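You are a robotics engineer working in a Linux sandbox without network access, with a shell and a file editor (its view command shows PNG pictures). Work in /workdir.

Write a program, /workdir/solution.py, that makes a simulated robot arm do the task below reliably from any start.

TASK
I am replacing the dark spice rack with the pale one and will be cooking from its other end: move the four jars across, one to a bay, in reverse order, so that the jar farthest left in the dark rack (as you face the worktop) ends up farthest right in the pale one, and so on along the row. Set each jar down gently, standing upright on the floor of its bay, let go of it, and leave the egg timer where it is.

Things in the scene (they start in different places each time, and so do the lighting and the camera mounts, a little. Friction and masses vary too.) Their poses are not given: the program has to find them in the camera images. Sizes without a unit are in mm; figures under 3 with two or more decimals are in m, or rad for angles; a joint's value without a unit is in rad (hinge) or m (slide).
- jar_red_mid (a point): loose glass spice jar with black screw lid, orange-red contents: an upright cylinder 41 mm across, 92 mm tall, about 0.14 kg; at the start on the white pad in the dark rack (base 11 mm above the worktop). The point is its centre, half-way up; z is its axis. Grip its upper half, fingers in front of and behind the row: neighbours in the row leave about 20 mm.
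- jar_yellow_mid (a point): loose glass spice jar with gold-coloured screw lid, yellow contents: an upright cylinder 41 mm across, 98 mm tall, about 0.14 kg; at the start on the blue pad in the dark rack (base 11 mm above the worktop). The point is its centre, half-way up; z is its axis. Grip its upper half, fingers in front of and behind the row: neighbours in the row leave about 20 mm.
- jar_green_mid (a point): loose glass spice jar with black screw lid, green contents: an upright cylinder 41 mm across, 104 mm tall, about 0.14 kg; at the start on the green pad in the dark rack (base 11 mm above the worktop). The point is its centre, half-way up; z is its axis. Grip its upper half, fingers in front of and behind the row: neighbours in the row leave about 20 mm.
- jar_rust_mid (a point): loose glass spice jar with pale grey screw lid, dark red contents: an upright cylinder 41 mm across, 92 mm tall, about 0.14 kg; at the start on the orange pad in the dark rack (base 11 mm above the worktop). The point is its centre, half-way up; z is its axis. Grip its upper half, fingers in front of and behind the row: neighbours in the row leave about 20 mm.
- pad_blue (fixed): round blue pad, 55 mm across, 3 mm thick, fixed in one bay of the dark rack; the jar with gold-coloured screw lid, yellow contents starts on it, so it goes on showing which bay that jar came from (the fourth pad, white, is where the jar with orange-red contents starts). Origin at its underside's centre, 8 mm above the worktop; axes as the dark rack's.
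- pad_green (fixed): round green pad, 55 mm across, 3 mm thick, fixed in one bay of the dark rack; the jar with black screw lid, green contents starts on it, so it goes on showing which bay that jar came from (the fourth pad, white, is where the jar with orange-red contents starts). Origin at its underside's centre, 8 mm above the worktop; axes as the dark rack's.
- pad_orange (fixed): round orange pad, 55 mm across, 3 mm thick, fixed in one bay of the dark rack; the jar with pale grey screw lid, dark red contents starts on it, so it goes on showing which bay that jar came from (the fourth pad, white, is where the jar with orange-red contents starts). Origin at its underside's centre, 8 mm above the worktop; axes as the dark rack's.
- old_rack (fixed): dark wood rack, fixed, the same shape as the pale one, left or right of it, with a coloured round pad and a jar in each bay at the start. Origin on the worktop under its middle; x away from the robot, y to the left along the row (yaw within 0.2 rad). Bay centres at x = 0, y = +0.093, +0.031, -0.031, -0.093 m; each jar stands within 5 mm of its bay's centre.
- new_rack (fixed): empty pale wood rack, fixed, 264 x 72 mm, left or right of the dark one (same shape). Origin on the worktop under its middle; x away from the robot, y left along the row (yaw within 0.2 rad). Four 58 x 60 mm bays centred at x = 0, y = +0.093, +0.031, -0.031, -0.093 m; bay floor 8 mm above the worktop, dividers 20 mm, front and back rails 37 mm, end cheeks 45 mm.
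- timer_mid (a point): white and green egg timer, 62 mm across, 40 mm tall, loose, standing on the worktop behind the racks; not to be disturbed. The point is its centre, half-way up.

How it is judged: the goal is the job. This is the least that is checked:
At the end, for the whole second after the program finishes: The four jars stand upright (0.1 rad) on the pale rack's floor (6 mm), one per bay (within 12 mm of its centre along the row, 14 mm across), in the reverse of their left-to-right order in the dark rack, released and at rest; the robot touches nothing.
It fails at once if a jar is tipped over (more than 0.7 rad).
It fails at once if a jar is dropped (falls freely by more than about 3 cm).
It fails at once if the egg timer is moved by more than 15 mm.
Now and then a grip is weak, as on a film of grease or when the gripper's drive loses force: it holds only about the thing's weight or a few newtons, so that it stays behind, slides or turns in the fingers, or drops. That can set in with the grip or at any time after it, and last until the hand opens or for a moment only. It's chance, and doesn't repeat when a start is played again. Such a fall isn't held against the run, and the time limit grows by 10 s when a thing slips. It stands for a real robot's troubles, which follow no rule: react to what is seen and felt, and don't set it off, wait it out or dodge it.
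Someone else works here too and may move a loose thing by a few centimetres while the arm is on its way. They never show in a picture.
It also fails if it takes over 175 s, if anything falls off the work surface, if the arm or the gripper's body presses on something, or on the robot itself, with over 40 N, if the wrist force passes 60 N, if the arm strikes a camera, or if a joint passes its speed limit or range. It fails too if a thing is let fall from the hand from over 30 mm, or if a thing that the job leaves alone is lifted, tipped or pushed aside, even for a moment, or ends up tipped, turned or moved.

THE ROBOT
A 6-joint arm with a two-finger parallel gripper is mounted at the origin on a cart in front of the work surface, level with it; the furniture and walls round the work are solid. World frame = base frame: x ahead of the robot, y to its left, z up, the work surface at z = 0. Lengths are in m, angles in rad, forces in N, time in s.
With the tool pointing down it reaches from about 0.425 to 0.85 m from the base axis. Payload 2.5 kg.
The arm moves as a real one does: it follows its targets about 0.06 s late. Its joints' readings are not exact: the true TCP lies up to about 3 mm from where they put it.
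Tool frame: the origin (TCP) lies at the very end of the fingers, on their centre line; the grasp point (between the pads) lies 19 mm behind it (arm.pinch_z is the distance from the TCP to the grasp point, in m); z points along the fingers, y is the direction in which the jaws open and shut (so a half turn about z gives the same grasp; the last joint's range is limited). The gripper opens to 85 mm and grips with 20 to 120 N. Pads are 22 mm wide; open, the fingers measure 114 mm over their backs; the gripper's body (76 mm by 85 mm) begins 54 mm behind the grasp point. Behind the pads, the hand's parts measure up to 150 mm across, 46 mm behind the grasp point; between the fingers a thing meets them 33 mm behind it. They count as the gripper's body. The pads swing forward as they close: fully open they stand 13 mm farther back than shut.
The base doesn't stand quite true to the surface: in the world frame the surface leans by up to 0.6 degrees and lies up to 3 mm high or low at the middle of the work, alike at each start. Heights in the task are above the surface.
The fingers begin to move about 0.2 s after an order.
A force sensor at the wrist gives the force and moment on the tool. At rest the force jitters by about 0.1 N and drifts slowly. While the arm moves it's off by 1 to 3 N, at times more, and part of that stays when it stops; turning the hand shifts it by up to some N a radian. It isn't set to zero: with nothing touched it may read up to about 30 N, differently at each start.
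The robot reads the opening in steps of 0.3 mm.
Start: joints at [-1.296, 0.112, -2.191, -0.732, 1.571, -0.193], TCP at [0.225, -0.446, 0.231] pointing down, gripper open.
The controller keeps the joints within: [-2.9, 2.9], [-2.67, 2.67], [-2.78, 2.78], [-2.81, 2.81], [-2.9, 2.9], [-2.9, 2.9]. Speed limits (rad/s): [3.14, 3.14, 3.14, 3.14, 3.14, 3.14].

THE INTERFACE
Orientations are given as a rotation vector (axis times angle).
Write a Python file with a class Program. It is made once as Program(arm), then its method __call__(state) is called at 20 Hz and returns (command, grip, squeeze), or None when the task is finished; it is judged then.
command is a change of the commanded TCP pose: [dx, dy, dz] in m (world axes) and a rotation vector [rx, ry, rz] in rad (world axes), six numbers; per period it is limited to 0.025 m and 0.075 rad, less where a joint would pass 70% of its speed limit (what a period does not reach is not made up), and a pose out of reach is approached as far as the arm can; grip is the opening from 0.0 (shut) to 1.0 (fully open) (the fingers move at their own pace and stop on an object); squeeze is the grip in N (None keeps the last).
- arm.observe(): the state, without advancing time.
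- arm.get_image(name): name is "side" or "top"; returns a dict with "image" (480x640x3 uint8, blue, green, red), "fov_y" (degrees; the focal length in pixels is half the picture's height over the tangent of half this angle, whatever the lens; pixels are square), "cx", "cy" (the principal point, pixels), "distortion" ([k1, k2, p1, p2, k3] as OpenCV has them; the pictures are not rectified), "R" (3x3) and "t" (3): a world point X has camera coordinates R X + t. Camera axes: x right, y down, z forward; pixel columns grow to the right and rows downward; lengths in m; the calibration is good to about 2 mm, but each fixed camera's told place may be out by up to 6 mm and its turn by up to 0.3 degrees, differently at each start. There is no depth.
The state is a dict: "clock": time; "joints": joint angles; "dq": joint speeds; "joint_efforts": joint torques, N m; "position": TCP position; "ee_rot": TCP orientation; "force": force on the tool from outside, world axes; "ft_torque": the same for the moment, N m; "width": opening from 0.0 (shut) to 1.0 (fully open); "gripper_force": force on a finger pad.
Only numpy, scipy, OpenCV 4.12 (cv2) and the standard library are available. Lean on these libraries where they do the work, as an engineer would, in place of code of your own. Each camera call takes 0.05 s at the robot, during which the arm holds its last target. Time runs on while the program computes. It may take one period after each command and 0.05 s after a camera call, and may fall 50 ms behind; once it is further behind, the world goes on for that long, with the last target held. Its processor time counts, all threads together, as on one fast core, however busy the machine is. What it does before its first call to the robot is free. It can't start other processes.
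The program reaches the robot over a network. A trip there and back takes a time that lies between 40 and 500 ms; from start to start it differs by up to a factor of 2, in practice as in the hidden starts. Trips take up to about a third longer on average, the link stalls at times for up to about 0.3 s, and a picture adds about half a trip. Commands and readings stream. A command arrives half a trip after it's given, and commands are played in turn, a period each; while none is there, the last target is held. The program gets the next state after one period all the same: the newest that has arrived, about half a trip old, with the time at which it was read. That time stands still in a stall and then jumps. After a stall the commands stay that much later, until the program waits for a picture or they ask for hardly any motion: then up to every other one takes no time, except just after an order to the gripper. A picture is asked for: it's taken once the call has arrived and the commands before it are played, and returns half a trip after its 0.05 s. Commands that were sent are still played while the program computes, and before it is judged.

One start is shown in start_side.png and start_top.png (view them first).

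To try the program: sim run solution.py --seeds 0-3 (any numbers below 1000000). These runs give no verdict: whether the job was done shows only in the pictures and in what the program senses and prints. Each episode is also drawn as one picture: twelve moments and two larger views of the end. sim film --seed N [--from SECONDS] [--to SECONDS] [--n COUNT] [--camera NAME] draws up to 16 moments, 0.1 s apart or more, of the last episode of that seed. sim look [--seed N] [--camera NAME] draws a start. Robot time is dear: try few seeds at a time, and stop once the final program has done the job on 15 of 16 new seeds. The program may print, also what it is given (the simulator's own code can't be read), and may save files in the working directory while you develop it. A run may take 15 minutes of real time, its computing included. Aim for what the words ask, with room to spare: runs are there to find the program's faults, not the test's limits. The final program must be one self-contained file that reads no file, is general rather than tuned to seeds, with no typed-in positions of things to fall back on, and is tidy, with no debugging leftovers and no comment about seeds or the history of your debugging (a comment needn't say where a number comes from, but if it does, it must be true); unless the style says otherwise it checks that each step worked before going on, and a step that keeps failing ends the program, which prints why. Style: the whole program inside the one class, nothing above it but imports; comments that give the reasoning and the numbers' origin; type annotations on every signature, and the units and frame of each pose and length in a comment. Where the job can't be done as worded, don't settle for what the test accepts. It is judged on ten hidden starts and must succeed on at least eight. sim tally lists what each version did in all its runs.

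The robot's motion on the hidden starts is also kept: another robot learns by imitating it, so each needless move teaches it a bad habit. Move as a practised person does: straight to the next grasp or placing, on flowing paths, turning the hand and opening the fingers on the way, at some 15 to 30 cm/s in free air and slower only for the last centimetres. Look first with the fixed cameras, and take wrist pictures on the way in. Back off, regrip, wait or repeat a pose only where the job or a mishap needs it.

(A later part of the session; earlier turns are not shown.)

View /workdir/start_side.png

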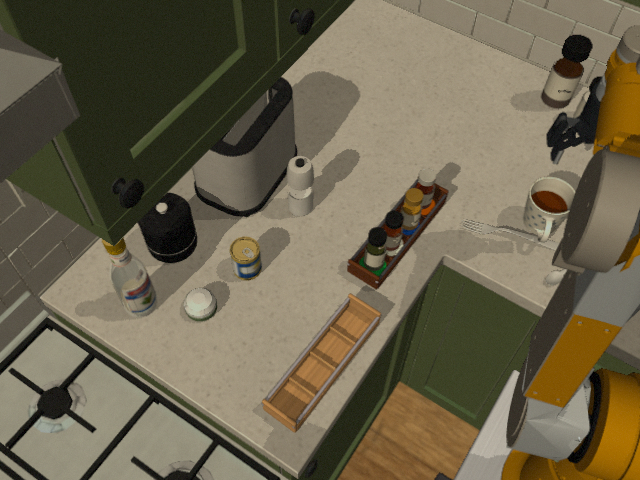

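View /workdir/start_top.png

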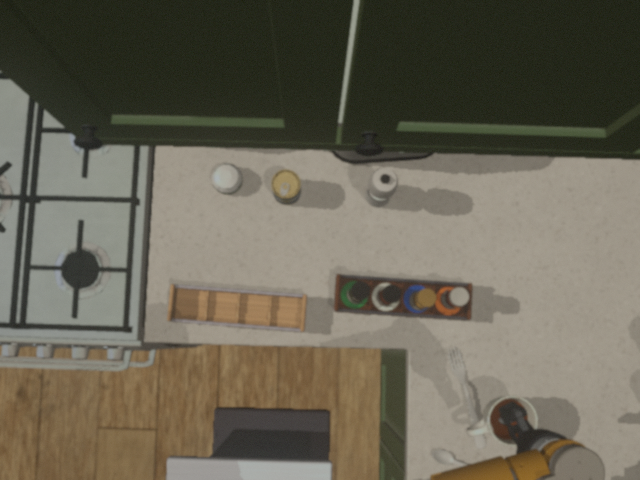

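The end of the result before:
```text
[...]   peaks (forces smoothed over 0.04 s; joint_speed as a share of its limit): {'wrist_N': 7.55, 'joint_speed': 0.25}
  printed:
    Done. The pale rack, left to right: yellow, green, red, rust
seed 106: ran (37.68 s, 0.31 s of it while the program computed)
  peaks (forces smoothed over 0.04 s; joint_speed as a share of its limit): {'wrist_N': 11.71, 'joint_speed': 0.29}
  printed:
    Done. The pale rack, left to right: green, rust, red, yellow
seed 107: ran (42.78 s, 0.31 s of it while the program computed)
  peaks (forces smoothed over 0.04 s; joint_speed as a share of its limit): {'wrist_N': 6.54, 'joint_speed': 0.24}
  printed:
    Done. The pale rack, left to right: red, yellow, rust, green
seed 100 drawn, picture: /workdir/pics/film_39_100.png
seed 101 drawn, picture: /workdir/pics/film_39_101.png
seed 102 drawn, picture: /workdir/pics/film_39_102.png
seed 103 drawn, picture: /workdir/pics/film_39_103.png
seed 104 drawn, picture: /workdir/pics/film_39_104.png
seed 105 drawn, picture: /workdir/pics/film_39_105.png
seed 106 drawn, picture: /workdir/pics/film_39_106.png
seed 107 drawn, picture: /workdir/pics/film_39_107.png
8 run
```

```bash
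cd /workdir; sim run solution.py --seeds 108-115 | grep -v drawn; sim tally | tail -2; cat > ends.py <<'E'
import cv2,glob,numpy as np,sys
def tile(s):
    im=cv2.imread(sorted(glob.glob(f'pics/film_*_{s}.png'))[-1])
    a=cv2.resize(im[85:200,120:240],None,fx=2.2,fy=2.2,interpolation=cv2.INTER_CUBIC)[:250]
    t=np.hstack([a,im[820:1070,120:480],cv2.resize(im[810:1110,800:1080],(233,250))]); cv2.putText(t,str(s),(4,20),0,.7,(0,255,255),2); return t
S=list(range(100,116))
for k in(0,1): cv2.imwrite(f'pics/ends{k}.png',np.vstack([np.hstack([tile(s),tile(s+1)]) for s in S[8*k:8*k+8:2]]))
E
python3 ends.py
```

View /workdir/pics/ends0.png

View /workdir/pics/ends1.png

```text
seed 108: ran (42.5 s, 0.33 s of it while the program computed)
  peaks (forces smoothed over 0.04 s; joint_speed as a share of its limit): {'wrist_N': 5.93, 'joint_speed': 0.26}
  printed:
    Done. The pale rack, left to right: yellow, green, rust, red
seed 109: ran (41.65 s, 0.33 s of it while the program computed)
  peaks (forces smoothed over 0.04 s; joint_speed as a share of its limit): {'wrist_N': 9.67, 'joint_speed': 0.3}
  printed:
    Done. The pale rack, left to right: rust, red, yellow, green
seed 110: ran (41.93 s, 0.33 s of it while the program computed)
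  peaks (forces smoothed over 0.04 s; joint_speed as a share of its limit): {'wrist_N': 31.83, 'joint_speed': 0.29}
  printed:
    Done. The pale rack, left to right: rust, green, yellow, red
seed 111: ran (38.18 s, 0.32 s of it while the program computed)
  peaks (forces smoothed over 0.04 s; joint_speed as a share of its limit): {'wrist_N': 6.02, 'joint_speed': 0.25}
  printed:
    Done. The pale rack, left to right: red, rust, yellow, green
seed 112: ran (42.49 s, 0.32 s of it while the program computed)
  peaks (forces smoothed over 0.04 s; joint_speed as a share of its limit): {'wrist_N': 6.57, 'joint_speed': 0.28}
  printed:
    Done. The pale rack, left to right: yellow, red, rust, green
seed 113: ran (38.2 s, 0.33 s of it while the program computed)
  peaks (forces smoothed over 0.04 s; joint_speed as a share of its limit): {'wrist_N': 6.8, 'joint_speed': 0.25}
  printed:
    Done. The pale rack, left to right: red, rust, green, yellow
seed 114: ran (42.98 s, 0.5 s of it while the program computed)
  peaks (forces smoothed over 0.04 s; joint_speed as a share of its limit): {'wrist_N': 27.02, 'joint_speed': 0.27}
  printed:
    The green jar, attempt 1: it slipped out of the fingers.
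    Done. The pale rack, left to right: red, rust, yellow, green
seed 115: ran (41.11 s, 0.32 s of it while the program computed)
  peaks (forces smoothed over 0.04 s; joint_speed as a share of its limit): {'wrist_N': 9.23, 'joint_speed': 0.27}
  printed:
    Done. The pale rack, left to right: green, red, yellow, rust
8 run
version 8, dev.py: 1 runs, on seeds 11; peak wrist force 6 N, highest fall 11 mm, largest shift of a thing to be left alone 0 mm
version 9, solution.py as it stands: 16 runs, on seeds 100-115; peak wrist force 32 N, highest fall 0 mm, largest shift of a thing to be left alone 0 mm
```

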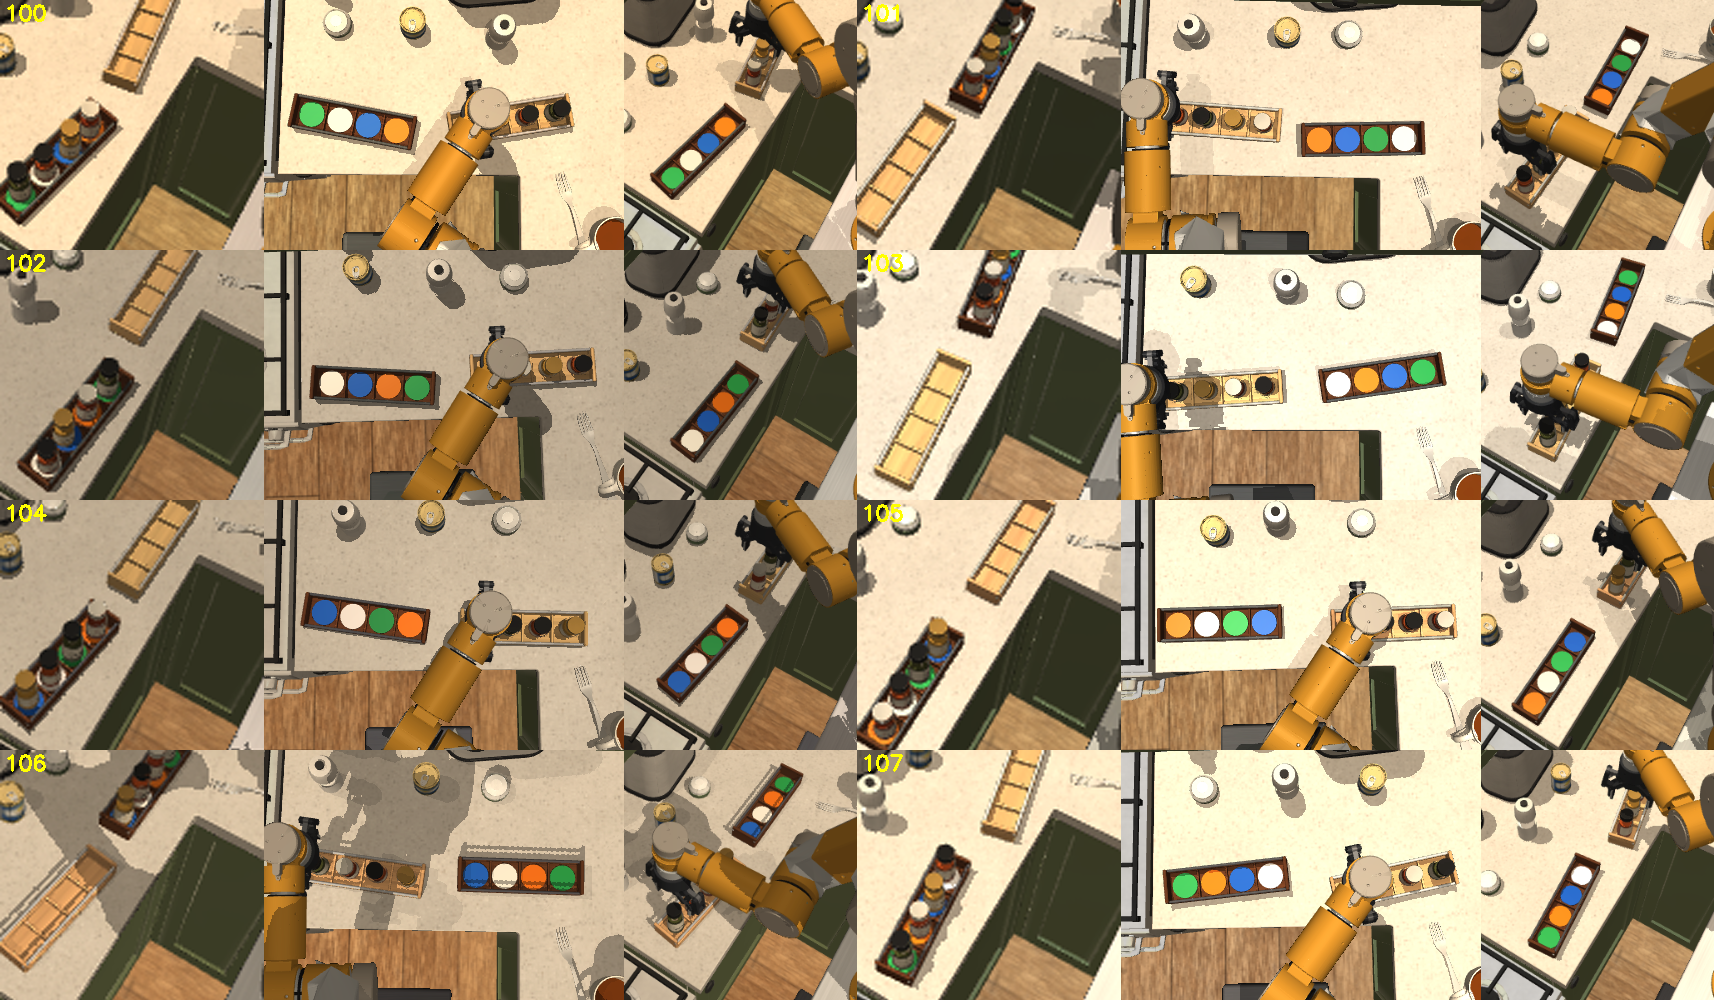

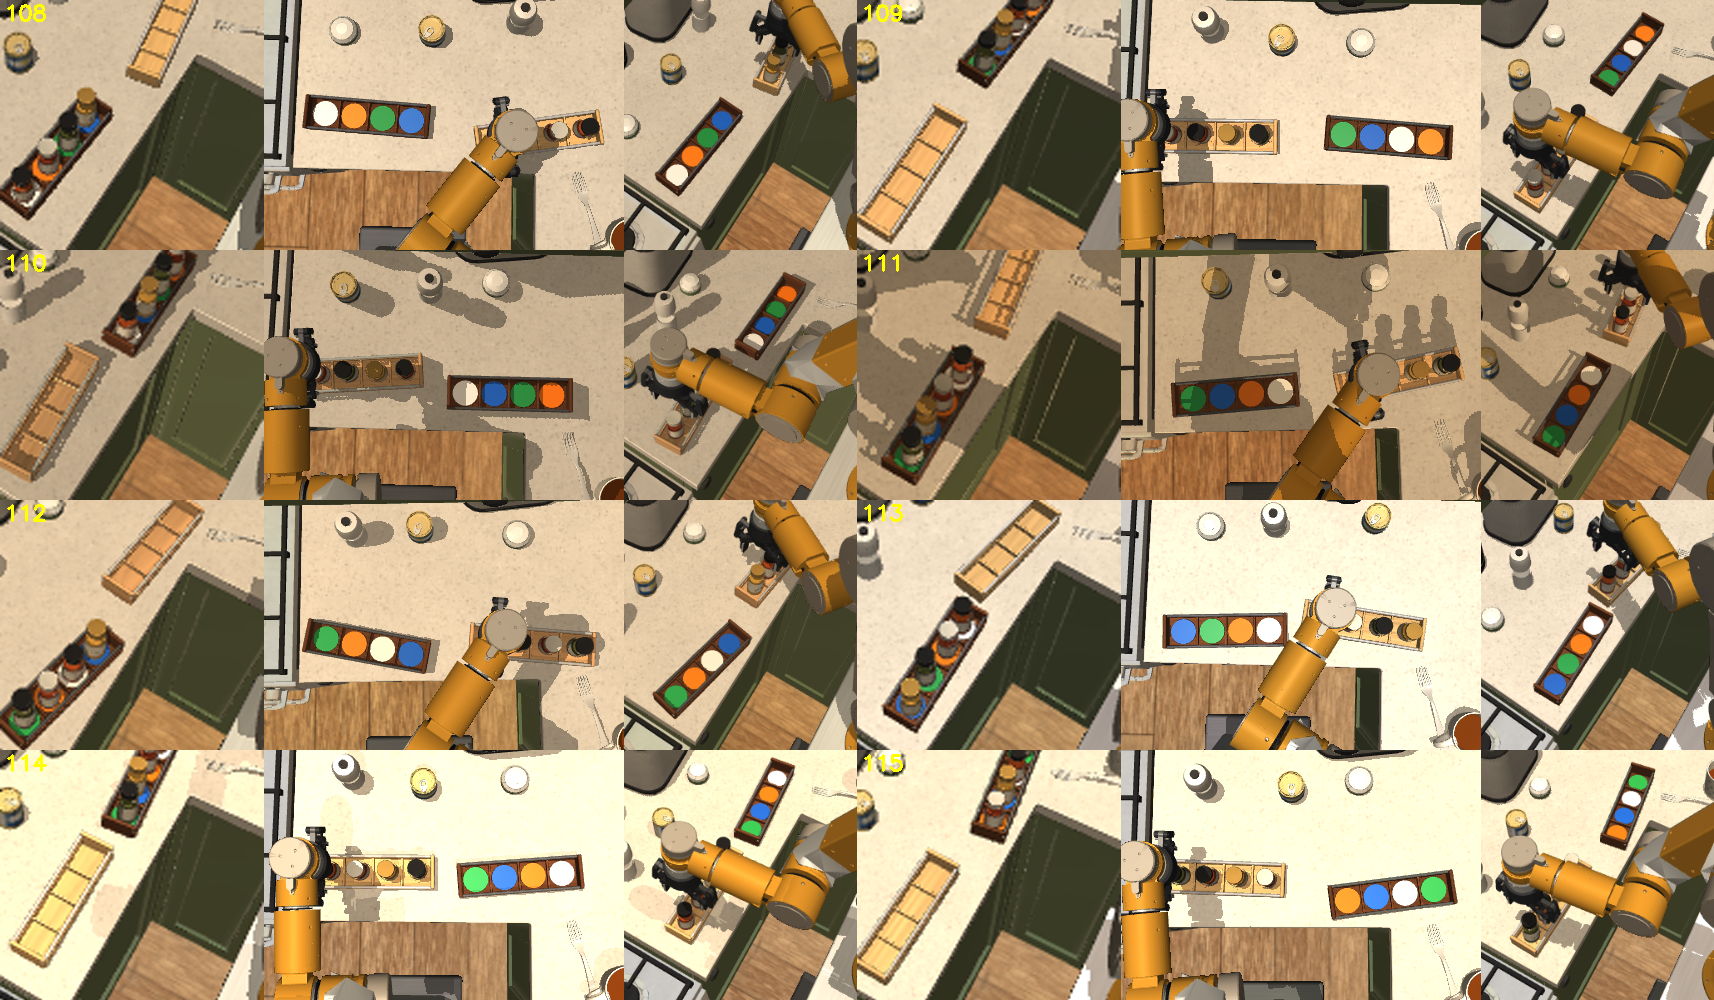

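```bash
cd /workdir; sim film --seed 114 --from 4 --to 11.5 --n 16; sim film --seed 110 --from 4 --to 42 --n 16; sed -n 60,215p solution.py
```

```text
picture: /workdir/pics/part_1_114.png
picture: /workdir/pics/part_2_110.png
    # under 0.6, at most 0.78.
    GOOD_MATCH, SURE_MATCH = 0.6, 0.8

    # Heights and clearances (m).
    GRIP_DEPTH = 0.043  # TCP below the lid's top: deep, but 9 mm short of the palm (19 + 33 mm)
    TRAVEL_Z = 0.135  # TCP of the empty hand: 20 mm over the tallest jar
    HOVER = 0.012  # TCP over the lid for the look before gripping
    CARRY_Z = 0.080  # jar's base: one that has slid to the fingertips still clears the 37 mm rails
    # Jar's base for the look before setting down: just above the rails, and so low that from here
    # on a slipping jar reaches the floor before it leaves the fingers.
    CHECK_Z = 0.044
    PASSING = 0.066  # between the axes of a carried and a standing jar: a 25 mm gap
    NEAR_REACH = 0.44  # from the base axis: the arm reaches no closer than about 0.425
    FAR_X = 0.60  # x from the base: farther out, the wrist would come near the wall cupboards
    LEAN = -0.0062  # the worktop's dz/dy in the arm frame, measured by touch; alike at each start

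    # Motion and feel.
    PERIOD = 0.05
    FREE_SPEED, CARRY_SPEED, UPRIGHT_SPEED, CREEP_SPEED = 0.27, 0.22, 0.15, 0.013  # m/s
    TURN_SPEED = 1.0  # rad/s; the limit is 0.075 rad a period
    LAG = 0.8  # s until a command is felt over a slow link: a 0.5 s trip and a 0.3 s stall
    SQUEEZE = 20.0  # N, the least there is, and ample for a 1.4 N jar
    HELD_WIDTH = (0.036, 0.043)  # m of opening; a gripped jar reads 39 mm
    OPENING = 0.085  # m, fully open
    # Pressing on a jar was measured to build up about 6 N per mm, and the grip need not give way
    # before the wrist's 60 N. Commands that lead the felt position by at most this stay under 40 N.
    LEASH = 0.0065  # m
    ATTEMPTS = 4

    def __init__(self, arm: Any) -> None:
        self.arm = arm
        self.state = arm.observe()
        jaws = Rotation.from_rotvec(self.state["ee_rot"]).apply([0, -1, 0])
        self.pose = np.r_[self.state["position"], np.arctan2(jaws[1], jaws[0])]  # commanded hand pose
        self.grip = 1.0
        self.holding = False
        self.pad_forces: list[float] = []  # N, one a period since the last grip
        self.free_force = self.state["force"]  # N, world axes: the reading with nothing touched
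        self.dark = self.pale = SimpleNamespace()
        self.jars: list[SimpleNamespace] = []
        # How far a held jar may be seen from where the arm believes it (one standard deviation in m,
        # across and along the row). Along the row the cameras' error was the same at the grip.
        self.doubt = np.array([0.004, 0.0015])
        self.commands = self.job()

    def __call__(self, state: dict) -> tuple[np.ndarray, float, float] | None:
        self.state = state
        try:
            return next(self.commands, None)
        except self.Mishap as why:
            print(f"Stopped: {why}.")
            return None

    # ---------------------------------------------------------------- the job

    def job(self) -> Generator:
        """Yields the whole task's commands, one a period."""
        self.survey()
        for jar in self.jars:
            yield from self.transfer(jar, last=jar is self.jars[-1])
        print("Done. The pale rack, left to right:", ", ".join(j.name for j in self.jars[::-1]))

    def transfer(self, jar: SimpleNamespace, last: bool) -> Generator:
        """Brings one jar to its bay, taking up the work again after a mishap."""
        for attempt in range(self.ATTEMPTS):
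            try:
                if attempt:
                    yield from self.rise()
                    if not self.holding:
                        yield from self.search(jar)
                        if self.is_home(jar):
                            return
                if not self.holding:
                    yield from self.pick(jar)
                as_expected = yield from self.put(jar)
                # A touch-down felt at the right height needs no picture; the last look is free.
                if last or not as_expected:
                    yield from self.rise()
                    self.spot(jar, 0.05)
                    if not self.is_home(jar):
                        raise self.Mishap("it does not stand in its bay")
                return
            except self.Mishap as why:
                print(f"The {jar.name} jar, attempt {attempt + 1}: {why}.")
        yield from self.rise()
        raise self.Mishap(f"the {jar.name} jar is not in its bay after {self.ATTEMPTS} attempts")

    def pick(self, jar: SimpleNamespace) -> Generator:
        """Goes to the jar, looks where exactly it stands, and grips it."""
        yaw = self.grip_yaw(jar)
        yield from self.travel(self.hand_at(jar, jar.place, yaw) + [0, 0, self.GRIP_DEPTH + self.HOVER, 0])
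        expected = jar.place
        self.spot(jar, 0.05)
        if np.linalg.norm(jar.place - expected) > 0.02:  # too far to make up on the way down
            raise self.Mishap("it has been moved")
        grasp = self.hand_at(jar, jar.place, yaw)
        path = self.path([(grasp + [0, 0, self.GRIP_DEPTH / 2, 0], self.UPRIGHT_SPEED),
                          (grasp, self.UPRIGHT_SPEED)])
        # The fingers need 0.5 s to reach the jar, so their order goes out 0.3 s before arriving.
        yield from self.move(path[:-6])
        self.grip = 0.0
        yield from self.move(path[-6:])
        if not (yield from self.wait(0.5 + self.LAG, self.has_grip)):
            raise self.Mishap("the fingers got no firm grip")
        self.holding, self.pad_forces = True, []

    def put(self, jar: SimpleNamespace) -> Generator[tuple, None, bool]:
        """Carries the held jar to its bay and lets go. True if all felt as expected."""
        yaw = self.pale.pose[2]
        route = self.route(jar, self.from_hand(jar)[:2], jar.home[:2])
        spots = np.array([self.hand_at(jar, np.r_[xy, self.CARRY_Z], yaw)[:3] for xy in route])
        spots[0, :2] = self.pose[:2]
        check = self.hand_at(jar, np.r_[jar.home[:2], self.CHECK_Z], yaw)
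        yield from self.move(self.path(
            self.sweep(spots, yaw, self.CARRY_SPEED) + [(check, self.UPRIGHT_SPEED)]))

        error, most_slide = self.inspect(jar)
        # The camera's error across the row holds for both racks. Along the row it includes where
        # the jars sit between the pads, so it concerns only the setting down.
        self.pale.offset -= error
        self.dark.offset[0] -= error[0]
        as_expected = yield from self.set_down(self.hand_at(jar, jar.home, yaw), most_slide)
        self.holding, self.grip, jar.place = False, 1.0, jar.home
        yield from self.wait(0.3)  # the fingers start after 0.2 s and are then clear within 0.1 s
        return as_expected

    def set_down(self, seat: np.ndarray, most_slide: float) -> Generator[tuple, None, bool]:
        """Lowers the jar until the floor is felt. True if all felt as expected.

        seat: the hand pose at which the jar stands in its bay if it has not slid (arm frame).
        most_slide: how much lower than that it may hang in the fingers (m).
        """
        slow_z = seat[2] + max(most_slide, 0.004)  # m, arm frame: from here down the hand creeps
        press = 0.0012  # m past the expected touch: some 7 N, light but well above the sensor's noise

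        def faltered() -> bool:
            return self.pose[2] > slow_z and self.grip_has_changed()

        def touched_early() -> bool:
            return self.load()[2] > 8.0 and self.state["position"][2] > seat[2] + 0.004

        def on_leash(pose: np.ndarray) -> bool:  # pose: hand pose, arm frame
            return pose[2] > min(self.state["position"][2], slow_z) - self.LEASH

        def over_seat(z: float) -> np.ndarray:  # z: m, arm frame
            return np.r_[seat[:2], z, seat[3]]

        # A weak grip lets the jar ride up unfelt; 5 mm past the seat it is on the floor anyway.
        while press < 0.006:
            # Line up with the bay before the jar's base passes the rails.
            lined_up_z = np.clip(slow_z, self.pose[2] - 0.004, self.pose[2])
            path = self.path([(over_seat(lined_up_z), 0.05), (over_seat(min(slow_z, lined_up_z)), 0.09),
                              (over_seat(seat[2] - press), self.CREEP_SPEED)])
            if not (yield from self.follow(path, lambda: faltered() or touched_early(), on_leash)):
                if (yield from self.wait(self.LAG, lambda: self.load()[2] > 2.5)):
                    return bool(press < 0.004 and np.isfinite(slow_z))
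```

View /workdir/pics/part_1_114.png

View /workdir/pics/part_2_110.png

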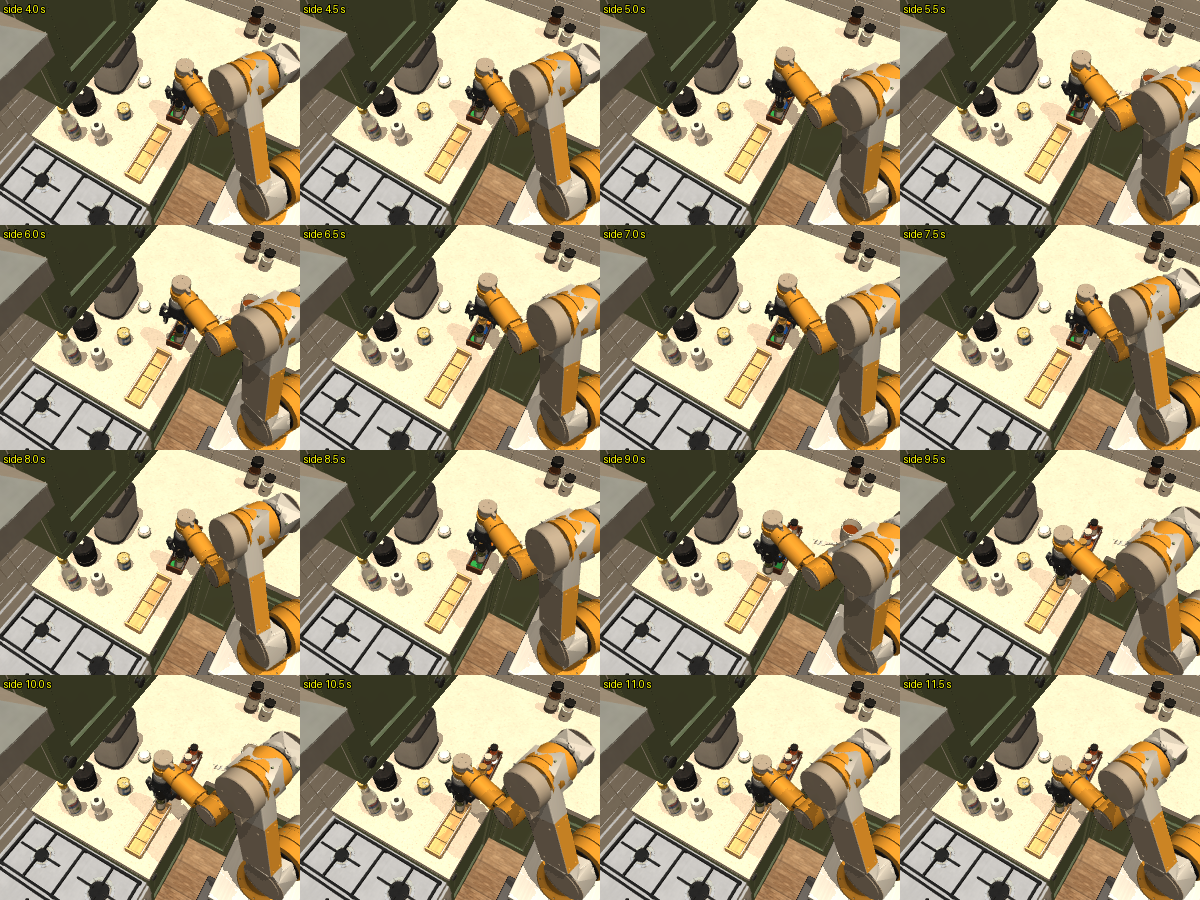

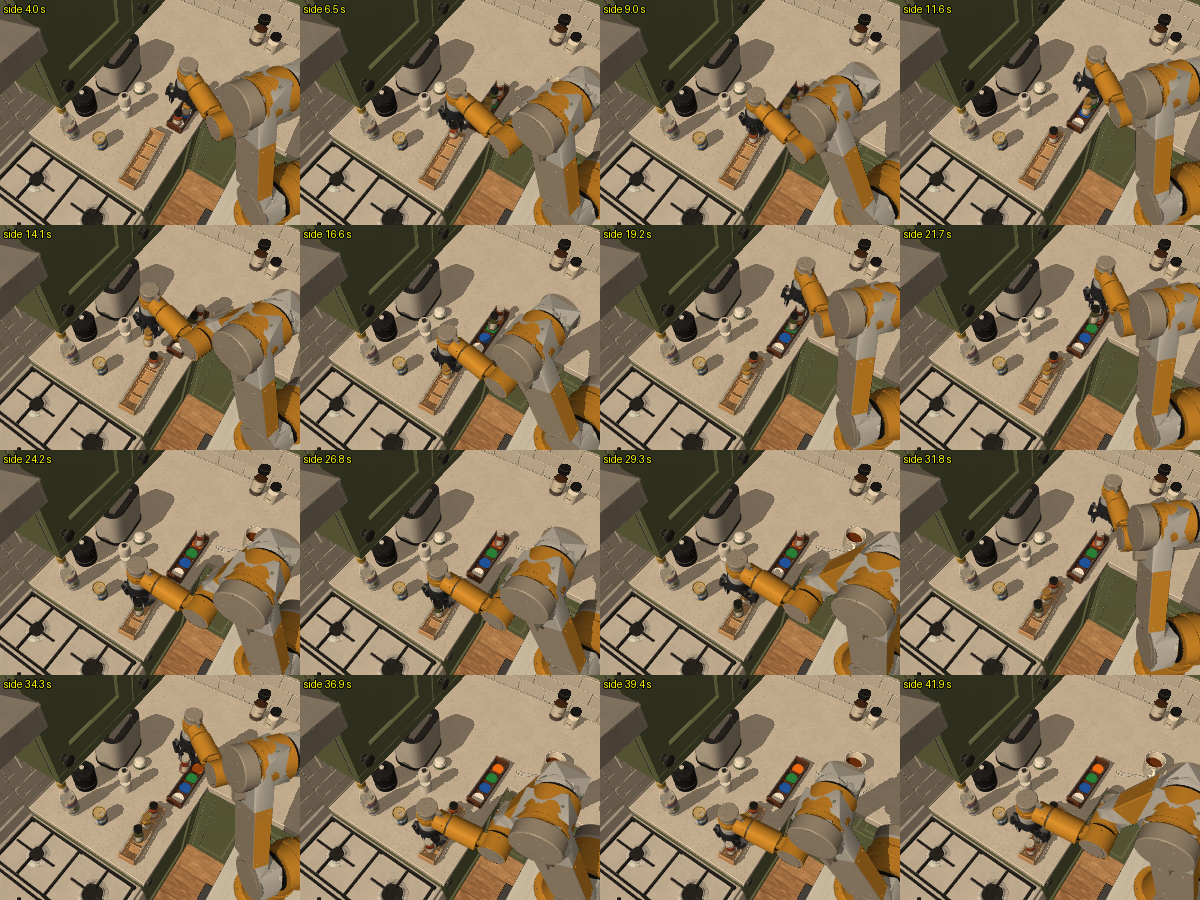

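```bash
cd /workdir; mkdir -p scratch; for f in *.py *.pkl *.npy data; do [ "$f" != solution.py ] && mv "$f" scratch/; done; rm -rf __pycache__; ls; sim tally | tail -1
```

```text
pics
scratch
solution.py
start_side.png
start_top.png
version 9, solution.py as it stands: 16 runs, on seeds 100-115; peak wrist force 32 N, highest fall 0 mm, largest shift of a thing to be left alone 0 mm
```

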